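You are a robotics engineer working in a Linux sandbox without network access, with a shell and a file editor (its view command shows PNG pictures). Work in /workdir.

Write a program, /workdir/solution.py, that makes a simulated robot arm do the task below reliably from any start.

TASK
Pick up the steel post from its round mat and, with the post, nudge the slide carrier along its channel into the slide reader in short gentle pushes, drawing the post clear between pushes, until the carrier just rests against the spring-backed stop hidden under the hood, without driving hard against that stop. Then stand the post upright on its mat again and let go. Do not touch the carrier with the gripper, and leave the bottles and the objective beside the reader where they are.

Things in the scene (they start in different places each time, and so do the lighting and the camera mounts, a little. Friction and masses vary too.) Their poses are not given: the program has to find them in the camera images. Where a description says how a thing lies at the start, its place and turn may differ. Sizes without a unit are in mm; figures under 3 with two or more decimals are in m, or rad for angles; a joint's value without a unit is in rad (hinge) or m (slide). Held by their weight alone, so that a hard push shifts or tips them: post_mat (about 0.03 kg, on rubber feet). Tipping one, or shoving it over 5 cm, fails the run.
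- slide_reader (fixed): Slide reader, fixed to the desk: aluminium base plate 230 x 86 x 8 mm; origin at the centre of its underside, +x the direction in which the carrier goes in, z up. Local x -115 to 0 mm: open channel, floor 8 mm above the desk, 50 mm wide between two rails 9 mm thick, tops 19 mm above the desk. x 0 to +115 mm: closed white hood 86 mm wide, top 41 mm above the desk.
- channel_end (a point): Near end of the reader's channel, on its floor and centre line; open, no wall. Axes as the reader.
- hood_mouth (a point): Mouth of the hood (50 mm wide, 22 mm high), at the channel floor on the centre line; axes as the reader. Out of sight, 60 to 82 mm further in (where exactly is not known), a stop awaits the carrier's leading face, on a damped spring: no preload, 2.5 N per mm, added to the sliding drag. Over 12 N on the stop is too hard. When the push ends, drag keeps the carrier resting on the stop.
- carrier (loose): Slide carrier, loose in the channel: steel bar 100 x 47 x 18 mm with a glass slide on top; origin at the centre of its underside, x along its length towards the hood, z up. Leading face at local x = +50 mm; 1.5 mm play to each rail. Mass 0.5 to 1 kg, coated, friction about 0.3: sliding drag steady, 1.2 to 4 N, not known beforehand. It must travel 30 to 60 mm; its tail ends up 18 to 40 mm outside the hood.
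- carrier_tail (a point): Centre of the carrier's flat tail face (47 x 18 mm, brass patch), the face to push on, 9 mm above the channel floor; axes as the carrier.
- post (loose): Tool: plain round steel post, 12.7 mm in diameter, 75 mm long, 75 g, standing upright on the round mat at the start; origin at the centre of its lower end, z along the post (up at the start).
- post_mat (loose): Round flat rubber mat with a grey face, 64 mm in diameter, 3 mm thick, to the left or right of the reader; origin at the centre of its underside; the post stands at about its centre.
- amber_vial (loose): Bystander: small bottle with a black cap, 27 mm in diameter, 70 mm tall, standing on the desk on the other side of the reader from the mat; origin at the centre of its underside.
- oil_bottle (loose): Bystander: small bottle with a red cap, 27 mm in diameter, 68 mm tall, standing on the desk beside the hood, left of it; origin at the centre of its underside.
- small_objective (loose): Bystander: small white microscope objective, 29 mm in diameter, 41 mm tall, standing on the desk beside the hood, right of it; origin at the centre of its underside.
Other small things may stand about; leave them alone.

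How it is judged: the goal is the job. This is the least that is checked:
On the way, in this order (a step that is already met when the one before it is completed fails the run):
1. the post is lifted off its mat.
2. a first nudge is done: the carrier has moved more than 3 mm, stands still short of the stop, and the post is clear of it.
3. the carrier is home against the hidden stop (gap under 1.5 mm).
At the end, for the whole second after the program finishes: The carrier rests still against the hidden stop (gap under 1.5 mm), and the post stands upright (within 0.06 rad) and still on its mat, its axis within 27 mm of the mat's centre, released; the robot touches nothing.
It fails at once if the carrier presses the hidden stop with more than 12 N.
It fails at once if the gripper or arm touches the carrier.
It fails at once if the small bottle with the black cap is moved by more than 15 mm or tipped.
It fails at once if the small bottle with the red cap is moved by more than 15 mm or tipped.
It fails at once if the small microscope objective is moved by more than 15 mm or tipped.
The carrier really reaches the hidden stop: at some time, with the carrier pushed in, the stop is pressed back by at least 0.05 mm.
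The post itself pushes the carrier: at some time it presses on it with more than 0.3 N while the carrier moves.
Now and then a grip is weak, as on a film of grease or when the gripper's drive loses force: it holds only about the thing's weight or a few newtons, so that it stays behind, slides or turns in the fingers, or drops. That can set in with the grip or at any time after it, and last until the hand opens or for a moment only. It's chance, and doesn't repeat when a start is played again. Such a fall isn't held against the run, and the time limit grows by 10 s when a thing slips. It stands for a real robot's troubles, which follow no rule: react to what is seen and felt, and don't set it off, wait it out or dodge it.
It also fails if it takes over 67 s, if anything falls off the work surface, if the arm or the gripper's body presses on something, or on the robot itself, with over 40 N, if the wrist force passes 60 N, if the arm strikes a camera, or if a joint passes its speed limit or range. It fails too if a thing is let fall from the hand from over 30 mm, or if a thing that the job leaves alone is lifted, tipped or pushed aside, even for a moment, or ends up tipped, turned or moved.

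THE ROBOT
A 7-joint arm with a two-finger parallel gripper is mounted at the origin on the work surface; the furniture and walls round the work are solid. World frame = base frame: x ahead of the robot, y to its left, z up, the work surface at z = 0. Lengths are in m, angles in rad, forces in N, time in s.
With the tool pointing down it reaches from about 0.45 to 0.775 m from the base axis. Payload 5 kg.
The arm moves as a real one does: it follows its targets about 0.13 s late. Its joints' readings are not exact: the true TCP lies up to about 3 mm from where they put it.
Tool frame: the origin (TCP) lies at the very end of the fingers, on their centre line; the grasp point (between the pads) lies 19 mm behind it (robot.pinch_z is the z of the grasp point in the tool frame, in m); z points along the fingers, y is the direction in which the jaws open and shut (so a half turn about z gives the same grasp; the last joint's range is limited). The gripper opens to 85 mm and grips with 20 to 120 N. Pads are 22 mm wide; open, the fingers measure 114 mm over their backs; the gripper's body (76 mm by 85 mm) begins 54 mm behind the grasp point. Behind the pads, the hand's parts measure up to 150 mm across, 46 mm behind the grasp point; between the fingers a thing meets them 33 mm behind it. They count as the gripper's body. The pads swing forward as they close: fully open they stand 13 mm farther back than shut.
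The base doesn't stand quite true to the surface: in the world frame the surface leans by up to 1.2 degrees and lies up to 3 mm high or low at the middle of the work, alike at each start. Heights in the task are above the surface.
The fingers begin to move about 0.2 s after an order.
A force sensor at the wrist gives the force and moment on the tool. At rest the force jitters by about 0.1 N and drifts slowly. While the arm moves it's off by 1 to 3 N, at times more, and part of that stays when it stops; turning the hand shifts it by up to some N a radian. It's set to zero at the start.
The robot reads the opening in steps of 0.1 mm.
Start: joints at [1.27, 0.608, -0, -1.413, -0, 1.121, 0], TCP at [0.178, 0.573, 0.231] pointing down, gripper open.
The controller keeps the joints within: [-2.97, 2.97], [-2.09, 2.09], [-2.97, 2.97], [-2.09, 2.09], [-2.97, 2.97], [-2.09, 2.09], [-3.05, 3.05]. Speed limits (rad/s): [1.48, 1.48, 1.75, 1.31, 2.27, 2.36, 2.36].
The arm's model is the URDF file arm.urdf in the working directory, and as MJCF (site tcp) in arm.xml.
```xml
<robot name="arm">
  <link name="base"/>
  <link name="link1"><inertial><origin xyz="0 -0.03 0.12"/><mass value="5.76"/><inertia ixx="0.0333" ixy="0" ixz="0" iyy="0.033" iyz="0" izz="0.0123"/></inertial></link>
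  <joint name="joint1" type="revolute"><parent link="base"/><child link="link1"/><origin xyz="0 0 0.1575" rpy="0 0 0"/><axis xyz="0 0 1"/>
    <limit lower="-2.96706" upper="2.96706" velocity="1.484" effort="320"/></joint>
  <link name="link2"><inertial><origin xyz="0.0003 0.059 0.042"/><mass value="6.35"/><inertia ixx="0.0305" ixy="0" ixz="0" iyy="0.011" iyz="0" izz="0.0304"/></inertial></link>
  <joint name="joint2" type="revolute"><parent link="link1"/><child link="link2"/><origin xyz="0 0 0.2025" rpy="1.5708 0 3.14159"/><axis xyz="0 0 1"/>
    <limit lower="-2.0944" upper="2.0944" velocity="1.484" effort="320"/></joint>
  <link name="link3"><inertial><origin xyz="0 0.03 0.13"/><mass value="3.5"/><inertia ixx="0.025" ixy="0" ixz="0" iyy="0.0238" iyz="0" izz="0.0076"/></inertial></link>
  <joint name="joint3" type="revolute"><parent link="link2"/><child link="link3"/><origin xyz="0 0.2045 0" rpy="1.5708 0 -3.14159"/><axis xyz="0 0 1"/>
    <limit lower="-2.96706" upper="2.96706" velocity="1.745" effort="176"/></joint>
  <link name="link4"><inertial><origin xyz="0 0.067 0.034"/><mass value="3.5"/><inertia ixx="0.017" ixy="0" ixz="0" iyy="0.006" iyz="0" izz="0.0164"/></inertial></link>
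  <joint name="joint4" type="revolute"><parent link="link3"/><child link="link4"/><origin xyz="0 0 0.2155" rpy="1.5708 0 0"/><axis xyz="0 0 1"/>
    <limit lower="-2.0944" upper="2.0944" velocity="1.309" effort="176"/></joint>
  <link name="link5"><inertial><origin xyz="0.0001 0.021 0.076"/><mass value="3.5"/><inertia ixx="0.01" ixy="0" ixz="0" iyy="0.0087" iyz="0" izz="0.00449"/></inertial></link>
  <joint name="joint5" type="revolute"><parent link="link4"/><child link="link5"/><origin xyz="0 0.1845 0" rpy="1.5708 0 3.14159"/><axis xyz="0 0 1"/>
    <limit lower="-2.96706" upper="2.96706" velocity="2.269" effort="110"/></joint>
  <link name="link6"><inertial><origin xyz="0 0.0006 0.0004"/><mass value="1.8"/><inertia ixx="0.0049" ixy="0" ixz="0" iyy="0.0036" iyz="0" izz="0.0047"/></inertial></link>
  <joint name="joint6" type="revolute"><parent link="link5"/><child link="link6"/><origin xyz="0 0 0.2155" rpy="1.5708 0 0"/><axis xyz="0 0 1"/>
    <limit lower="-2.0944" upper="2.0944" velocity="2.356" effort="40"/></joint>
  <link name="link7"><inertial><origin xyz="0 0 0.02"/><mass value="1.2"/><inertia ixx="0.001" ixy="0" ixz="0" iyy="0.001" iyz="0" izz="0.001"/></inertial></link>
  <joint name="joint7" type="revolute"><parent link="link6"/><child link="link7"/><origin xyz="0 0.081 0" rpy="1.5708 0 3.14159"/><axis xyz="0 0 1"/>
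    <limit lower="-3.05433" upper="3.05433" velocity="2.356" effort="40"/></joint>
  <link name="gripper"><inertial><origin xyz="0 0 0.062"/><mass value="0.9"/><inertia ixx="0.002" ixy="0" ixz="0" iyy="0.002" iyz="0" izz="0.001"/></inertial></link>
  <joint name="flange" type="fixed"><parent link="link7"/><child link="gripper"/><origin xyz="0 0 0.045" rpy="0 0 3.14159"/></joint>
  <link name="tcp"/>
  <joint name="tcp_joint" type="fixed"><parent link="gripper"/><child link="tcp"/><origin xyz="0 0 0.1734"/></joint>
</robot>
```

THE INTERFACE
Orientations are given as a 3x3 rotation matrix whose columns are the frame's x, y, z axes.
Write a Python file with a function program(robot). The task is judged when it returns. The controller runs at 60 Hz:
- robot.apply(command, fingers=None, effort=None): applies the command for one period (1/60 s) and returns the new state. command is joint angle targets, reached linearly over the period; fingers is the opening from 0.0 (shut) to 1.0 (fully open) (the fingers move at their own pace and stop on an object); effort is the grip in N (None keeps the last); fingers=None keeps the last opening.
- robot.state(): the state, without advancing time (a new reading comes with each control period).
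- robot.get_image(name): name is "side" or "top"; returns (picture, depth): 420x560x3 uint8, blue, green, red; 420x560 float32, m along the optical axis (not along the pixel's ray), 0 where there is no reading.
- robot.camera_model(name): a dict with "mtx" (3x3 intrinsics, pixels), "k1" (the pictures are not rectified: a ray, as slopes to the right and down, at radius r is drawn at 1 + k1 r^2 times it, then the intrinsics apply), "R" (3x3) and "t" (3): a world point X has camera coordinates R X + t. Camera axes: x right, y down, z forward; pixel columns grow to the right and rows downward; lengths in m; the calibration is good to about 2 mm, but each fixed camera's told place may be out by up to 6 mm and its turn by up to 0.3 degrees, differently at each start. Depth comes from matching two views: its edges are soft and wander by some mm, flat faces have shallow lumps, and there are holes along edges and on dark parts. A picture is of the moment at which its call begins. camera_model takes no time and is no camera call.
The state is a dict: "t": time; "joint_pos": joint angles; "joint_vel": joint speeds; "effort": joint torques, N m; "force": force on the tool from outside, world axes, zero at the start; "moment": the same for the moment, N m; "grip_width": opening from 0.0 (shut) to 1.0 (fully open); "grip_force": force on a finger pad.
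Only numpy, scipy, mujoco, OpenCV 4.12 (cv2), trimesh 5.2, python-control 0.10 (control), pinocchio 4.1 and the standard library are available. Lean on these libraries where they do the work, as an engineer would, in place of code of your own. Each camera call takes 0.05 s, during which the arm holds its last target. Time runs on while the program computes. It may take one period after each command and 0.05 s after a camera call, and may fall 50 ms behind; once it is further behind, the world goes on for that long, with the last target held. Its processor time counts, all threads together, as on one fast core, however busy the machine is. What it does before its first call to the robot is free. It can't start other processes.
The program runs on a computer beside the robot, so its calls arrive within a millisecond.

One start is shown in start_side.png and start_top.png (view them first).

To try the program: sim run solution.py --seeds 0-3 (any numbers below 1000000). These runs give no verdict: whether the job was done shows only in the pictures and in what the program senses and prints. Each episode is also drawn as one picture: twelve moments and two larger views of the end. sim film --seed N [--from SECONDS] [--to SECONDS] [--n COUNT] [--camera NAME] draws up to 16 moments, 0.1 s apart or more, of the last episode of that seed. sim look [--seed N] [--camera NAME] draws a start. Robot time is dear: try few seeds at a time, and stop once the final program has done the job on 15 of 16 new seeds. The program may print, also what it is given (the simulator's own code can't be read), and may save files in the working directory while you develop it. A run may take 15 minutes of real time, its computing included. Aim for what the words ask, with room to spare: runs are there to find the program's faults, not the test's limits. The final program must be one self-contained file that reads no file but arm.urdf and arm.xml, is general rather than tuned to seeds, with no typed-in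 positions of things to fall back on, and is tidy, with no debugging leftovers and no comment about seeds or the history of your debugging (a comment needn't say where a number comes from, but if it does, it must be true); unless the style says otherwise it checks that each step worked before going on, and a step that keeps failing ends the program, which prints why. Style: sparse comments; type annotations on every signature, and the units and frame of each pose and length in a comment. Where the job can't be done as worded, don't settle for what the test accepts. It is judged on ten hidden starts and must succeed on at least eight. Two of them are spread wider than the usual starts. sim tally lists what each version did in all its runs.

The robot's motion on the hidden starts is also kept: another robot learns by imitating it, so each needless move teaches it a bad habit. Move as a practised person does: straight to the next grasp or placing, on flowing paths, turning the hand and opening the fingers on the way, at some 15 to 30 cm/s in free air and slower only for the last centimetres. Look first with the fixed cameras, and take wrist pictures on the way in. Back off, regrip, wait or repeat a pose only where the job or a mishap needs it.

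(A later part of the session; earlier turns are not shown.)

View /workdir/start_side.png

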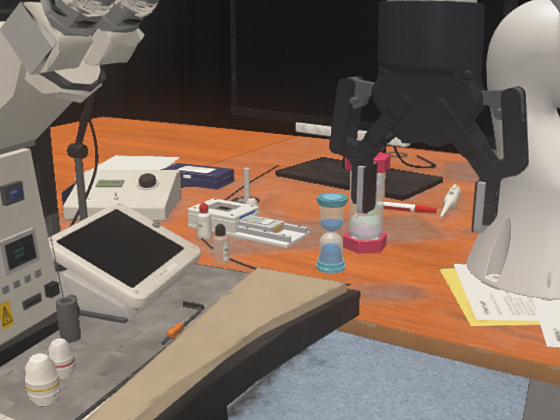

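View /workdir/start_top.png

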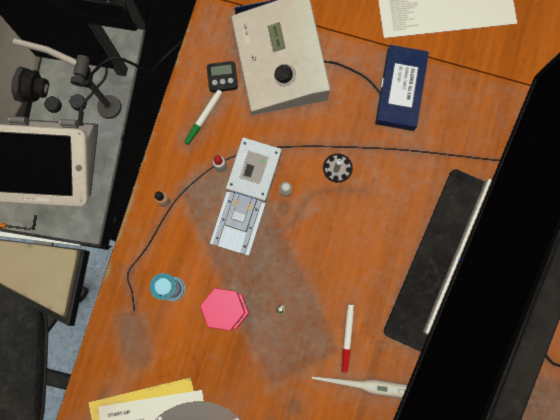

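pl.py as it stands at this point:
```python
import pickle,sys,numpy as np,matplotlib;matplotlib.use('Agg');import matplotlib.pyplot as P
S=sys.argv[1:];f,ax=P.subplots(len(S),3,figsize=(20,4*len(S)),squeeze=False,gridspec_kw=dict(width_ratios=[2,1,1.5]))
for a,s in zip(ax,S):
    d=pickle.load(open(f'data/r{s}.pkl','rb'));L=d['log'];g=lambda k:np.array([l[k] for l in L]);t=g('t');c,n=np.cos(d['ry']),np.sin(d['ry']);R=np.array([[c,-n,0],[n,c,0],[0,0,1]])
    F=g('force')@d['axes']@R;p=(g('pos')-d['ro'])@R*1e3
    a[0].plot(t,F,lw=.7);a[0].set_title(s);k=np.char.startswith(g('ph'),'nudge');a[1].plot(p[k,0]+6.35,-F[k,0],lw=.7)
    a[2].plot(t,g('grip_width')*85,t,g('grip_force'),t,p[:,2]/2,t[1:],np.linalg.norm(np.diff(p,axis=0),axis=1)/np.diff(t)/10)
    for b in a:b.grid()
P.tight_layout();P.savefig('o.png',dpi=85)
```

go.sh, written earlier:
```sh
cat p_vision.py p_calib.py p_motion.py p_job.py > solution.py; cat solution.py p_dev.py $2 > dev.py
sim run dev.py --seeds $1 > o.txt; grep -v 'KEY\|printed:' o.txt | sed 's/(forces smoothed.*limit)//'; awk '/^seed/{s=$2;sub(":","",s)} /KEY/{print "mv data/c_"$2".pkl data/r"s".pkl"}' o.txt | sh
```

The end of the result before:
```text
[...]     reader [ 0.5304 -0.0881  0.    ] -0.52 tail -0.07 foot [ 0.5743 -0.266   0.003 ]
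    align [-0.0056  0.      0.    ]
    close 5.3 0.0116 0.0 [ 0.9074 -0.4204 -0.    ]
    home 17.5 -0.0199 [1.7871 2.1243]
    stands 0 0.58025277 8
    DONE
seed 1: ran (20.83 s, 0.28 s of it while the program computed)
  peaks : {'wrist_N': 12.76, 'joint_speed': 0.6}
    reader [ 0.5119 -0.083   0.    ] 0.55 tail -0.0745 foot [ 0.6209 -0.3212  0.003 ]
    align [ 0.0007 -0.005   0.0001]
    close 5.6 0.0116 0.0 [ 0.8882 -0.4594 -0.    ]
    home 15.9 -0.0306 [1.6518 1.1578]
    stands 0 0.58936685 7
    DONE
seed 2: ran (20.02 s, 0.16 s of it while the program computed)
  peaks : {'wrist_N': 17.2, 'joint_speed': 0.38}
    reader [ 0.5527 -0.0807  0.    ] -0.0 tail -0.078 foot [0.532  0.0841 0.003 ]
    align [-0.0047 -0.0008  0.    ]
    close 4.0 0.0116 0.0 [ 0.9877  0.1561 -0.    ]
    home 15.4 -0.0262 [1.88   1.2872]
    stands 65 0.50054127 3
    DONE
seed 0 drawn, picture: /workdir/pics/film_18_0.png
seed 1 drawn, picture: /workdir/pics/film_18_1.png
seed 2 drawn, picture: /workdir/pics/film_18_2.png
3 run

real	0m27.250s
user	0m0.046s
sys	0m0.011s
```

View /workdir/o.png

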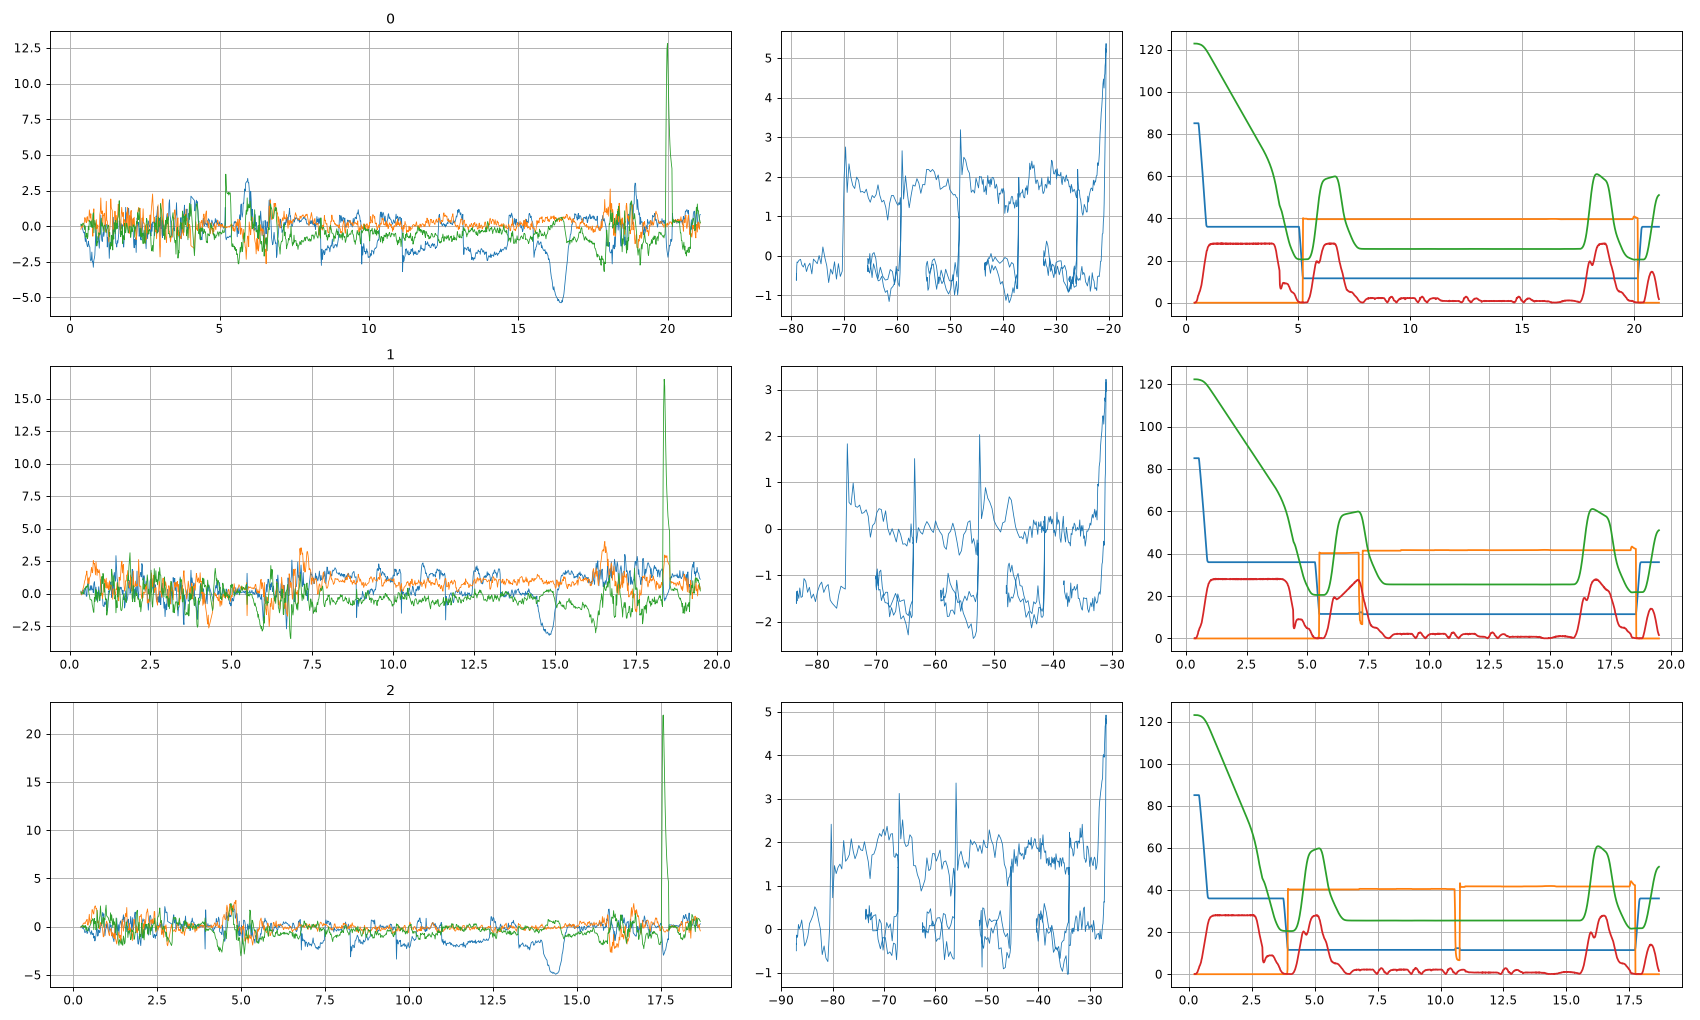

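View /workdir/pics/film_18_1.png

```bash
cd /workdir; sh go.sh 3-8 | grep -v drawn; python3 pl.py 3 4 5 6 7 8; python3 - <<'E'
import pickle,numpy as np
np.set_printoptions(precision=2,suppress=True)
for s,a,b in((1,7.05,7.4),(0,19.75,20.2)):
  for l in pickle.load(open(f'data/r{s}.pkl','rb'))['log']:
    if a<l['t']<b:print(round(l['t'],2),round(l['grip_width']*85,1),round(l['grip_force'],1),l['force'],round(l['tgt'][2]*1e3,2),round(l['pos'][2]*1e3,2))
E
```

View /workdir/o.png

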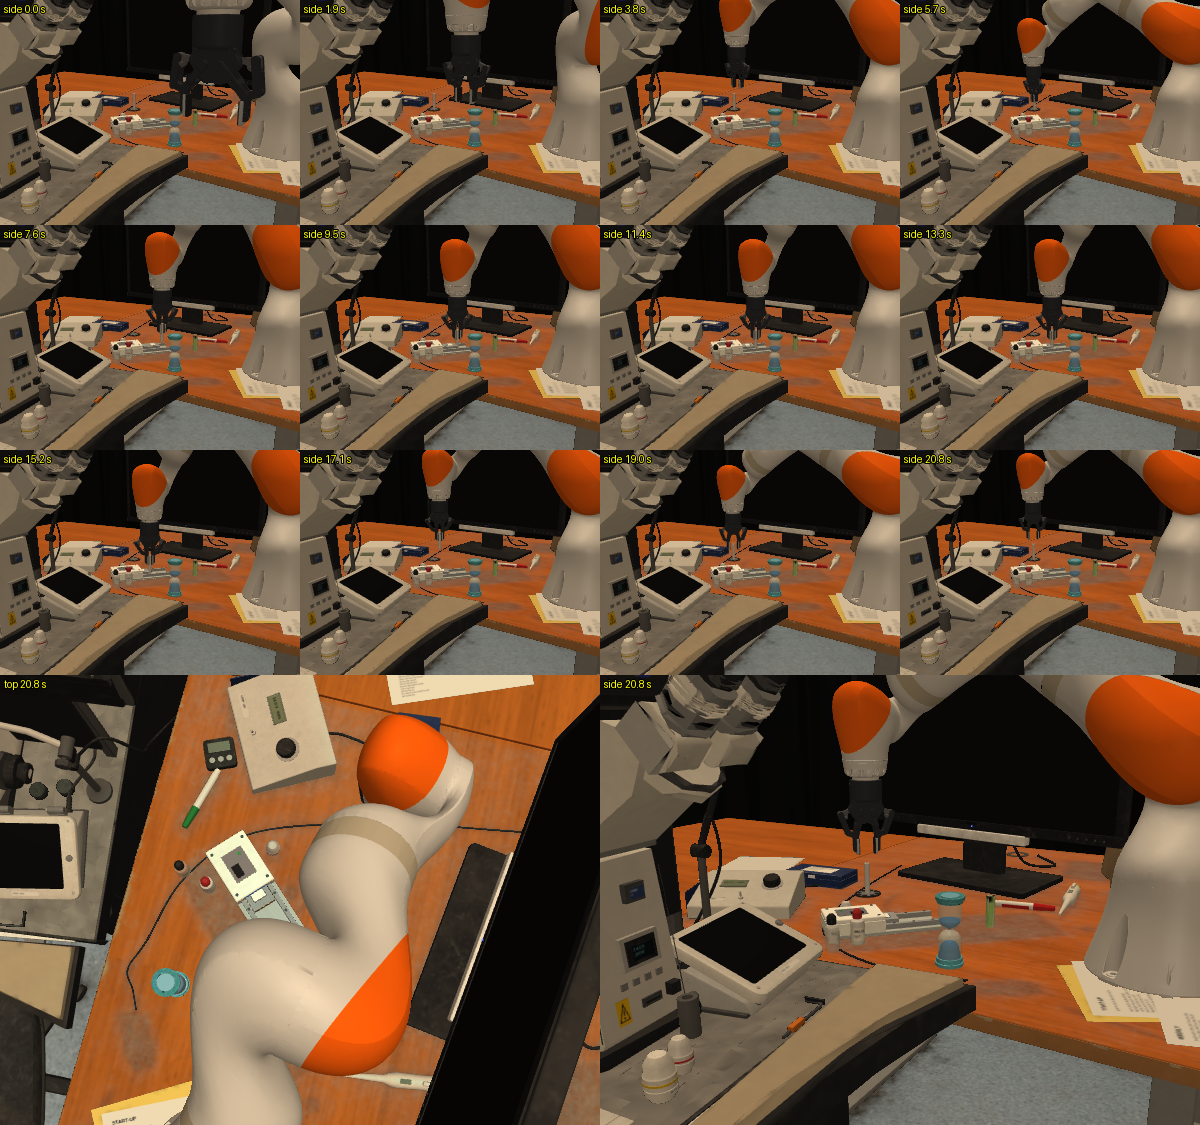

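```text
seed 3: ran (19.35 s, 0.27 s of it while the program computed)
  peaks : {'wrist_N': 10.68, 'joint_speed': 0.58}
    reader [ 0.5313 -0.1588  0.    ] -0.16 tail -0.0775 foot [ 0.6384 -0.0303  0.003 ]
    align [-0.003   0.0018 -0.    ]
    close 4.7 0.0116 0.0 [ 0.9989 -0.0474 -0.    ]
    home 14.4 -0.0337 [1.4264 1.6478]
    stands 67 0.5448323 7
    DONE
seed 4: ran (22.18 s, 0.27 s of it while the program computed)
  peaks : {'wrist_N': 10.36, 'joint_speed': 0.54}
    reader [ 0.6025 -0.1558  0.    ] -0.26 tail -0.077 foot [ 0.581 -0.307  0.003]
    align [ 0.0007 -0.0032  0.0001]
    close 5.4 0.0116 -0.15 [ 0.8841 -0.4672  0.    ]
    home 17.3 -0.0228 [2.379  1.8033]
    stands 0 0.49860492 10
    DONE
seed 5: ran (20.94 s, 0.26 s of it while the program computed)
  peaks : {'wrist_N': 8.58, 'joint_speed': 0.6}
    reader [ 0.5977 -0.1358  0.    ] -0.13 tail -0.0785 foot [ 0.5886 -0.3991  0.003 ]
    align [-0.0009 -0.0011  0.    ]
    close 5.8 0.0116 -0.15 [ 0.5859 -0.8104  0.    ]
    home 15.7 -0.0344 [1.9143 1.8206 1.7086]
    stands 0 0.517353 6
    DONE
seed 6: ran (1.82 s, 0.47 s of it while the program computed)
  peaks : {'wrist_N': 0.05, 'joint_speed': 0.0}
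    reader [ 0.5325 -0.1064  0.    ] 0.28 tail -0.075 foot [ 0.4417 -0.2854  0.003 ]
    STOPPED there is no clear way to the next pose
seed 7: ran (1.82 s, 0.47 s of it while the program computed)
  peaks : {'wrist_N': 0.05, 'joint_speed': 0.0}
    reader [ 0.5707 -0.1904  0.    ] -0.35 tail -0.0685 foot [ 0.4523 -0.3082  0.003 ]
    STOPPED there is no clear way to the next pose
seed 8: ran (1.74 s, 0.39 s of it while the program computed)
  peaks : {'wrist_N': 0.05, 'joint_speed': 0.0}
    reader [ 0.5553 -0.1782  0.    ] 0.04 tail -0.0745 foot [ 0.5408 -0.3285  0.003 ]
    STOPPED there is no clear way to the next pose
6 run
7.07 11.6 40.5 [ 1.46  0.01 -0.38] 119.15 119.75
7.08 11.6 40.5 [0.67 1.54 0.26] 118.52 119.78
7.1 11.6 40.5 [-0.08  2.07  0.5 ] 117.68 119.78
7.12 11.6 40.5 [-0.43  3.83  1.01] 116.63 119.71
7.13 12.1 19.6 [-0.24  3.38  1.45] 115.36 119.54
7.15 12.2 13.5 [0.02 4.16 0.48] 113.86 119.26
7.17 12.4 8.5 [-0.46  3.66 -0.05] 112.12 118.86
7.18 12.4 8.3 [-1.1   2.88 -0.6 ] 110.14 118.31
7.2 12.4 7.1 [-1.16  2.95 -0.08] 107.91 117.59
7.22 12.4 7.1 [ 0.14  2.85 -0.3 ] 105.45 116.7
7.23 12.4 6.8 [-0.36  1.84 -0.46] 102.81 115.61
7.25 12.4 6.7 [-0.62  2.43  0.52] 100.05 114.32
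7.27 12.4 6.7 [-0.59  1.58  0.7 ] 97.26 112.83
7.28 11.5 41.5 [-0.88  1.46  0.14] 94.5 111.14
7.3 11.5 41.4 [-1.02  1.81 -0.16] 91.82 109.24
7.32 11.5 41.4 [-1.57  2.25  0.58] 89.31 107.2
7.33 11.5 41.4 [-1.47  2.89  0.76] 86.96 105.01
7.35 11.5 41.4 [-2.16  2.47  0.28] 84.83 102.71
7.37 11.5 41.4 [-1.55  2.51  0.33] 82.91 100.3
7.38 11.5 41.4 [-1.22  2.25 -0.48] 81.18 97.94
19.76 11.6 39.6 [ 0.43  0.07 -0.58] 41.43 42.53
19.77 11.6 39.6 [ 0.46  0.12 -0.45] 41.3 42.38
19.79 11.6 39.6 [ 0.32  0.16 -0.58] 41.17 42.23
19.81 11.6 39.6 [ 0.61 -0.02 -0.64] 41.03 42.07
19.82 11.6 39.6 [ 0.29 -0.1  -0.67] 40.9 41.93
19.84 11.6 39.6 [ 0.33 -0.06 -0.76] 40.77 41.79
19.86 11.6 39.6 [ 0.37 -0.15 -0.67] 40.63 41.64
19.88 11.6 39.6 [ 0.11 -0.19 -0.82] 40.5 41.5
19.89 11.6 39.6 [ 0.23 -0.04 -0.62] 40.37 41.37
19.91 11.6 39.6 [ 0.44 -0.09 -0.61] 40.23 41.22
19.93 11.6 39.7 [ 0.4  -0.06  0.32] 40.1 41.09
19.94 11.6 40.2 [-0.44  0.59  6.32] 39.97 40.97
19.96 11.6 40.6 [-1.09  1.03 10.08] 40.97 40.91
19.98 11.6 40.9 [-1.48  1.06 12.39] 40.97 40.85
19.99 11.6 40.9 [-1.54  1.43 12.78] 40.97 40.84
20.01 11.6 40.7 [-1.79  1.43 11.05] 40.97 40.86
20.02 11.6 40.6 [-1.57  1.26  9.36] 40.97 40.91
20.04 11.6 40.5 [-1.42  1.13  7.85] 40.97 40.94
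20.06 11.6 40.5 [-1.04  0.99  6.59] 40.97 40.97
20.07 11.6 40.4 [-1.02  1.08  5.72] 40.97 40.98
20.09 11.6 40.3 [-0.89  0.95  5.04] 40.97 41.0
20.11 11.6 40.2 [-0.65  0.79  4.64] 40.97 41.01
20.12 11.6 40.1 [-0.81  0.82  4.31] 40.97 41.03
20.14 11.6 40.1 [-0.72  0.65  4.03] 40.97 41.02
20.16 13.0 0.2 [ 0.96 -0.1  -0.02] 40.97 41.02
20.18 15.1 0.0 [0.59 0.15 0.48] 40.97 41.01
20.19 17.4 0.0 [0.54 0.17 0.31] 40.97 40.99
Traceback (most recent call last):
  File "/workdir/pl.py", line 5, in <module>
    F=g('force')@d['axes']@R;p=(g('pos')-d['ro'])@R*1e3
      ~~~~~~~~~~^~~~~~~~~~
ValueError: matmul: Input operand 1 has a mismatch in its core dimension 0, with gufunc signature (n?,k),(k,m?)->(n?,m?) (size 3 is different from 0)
```

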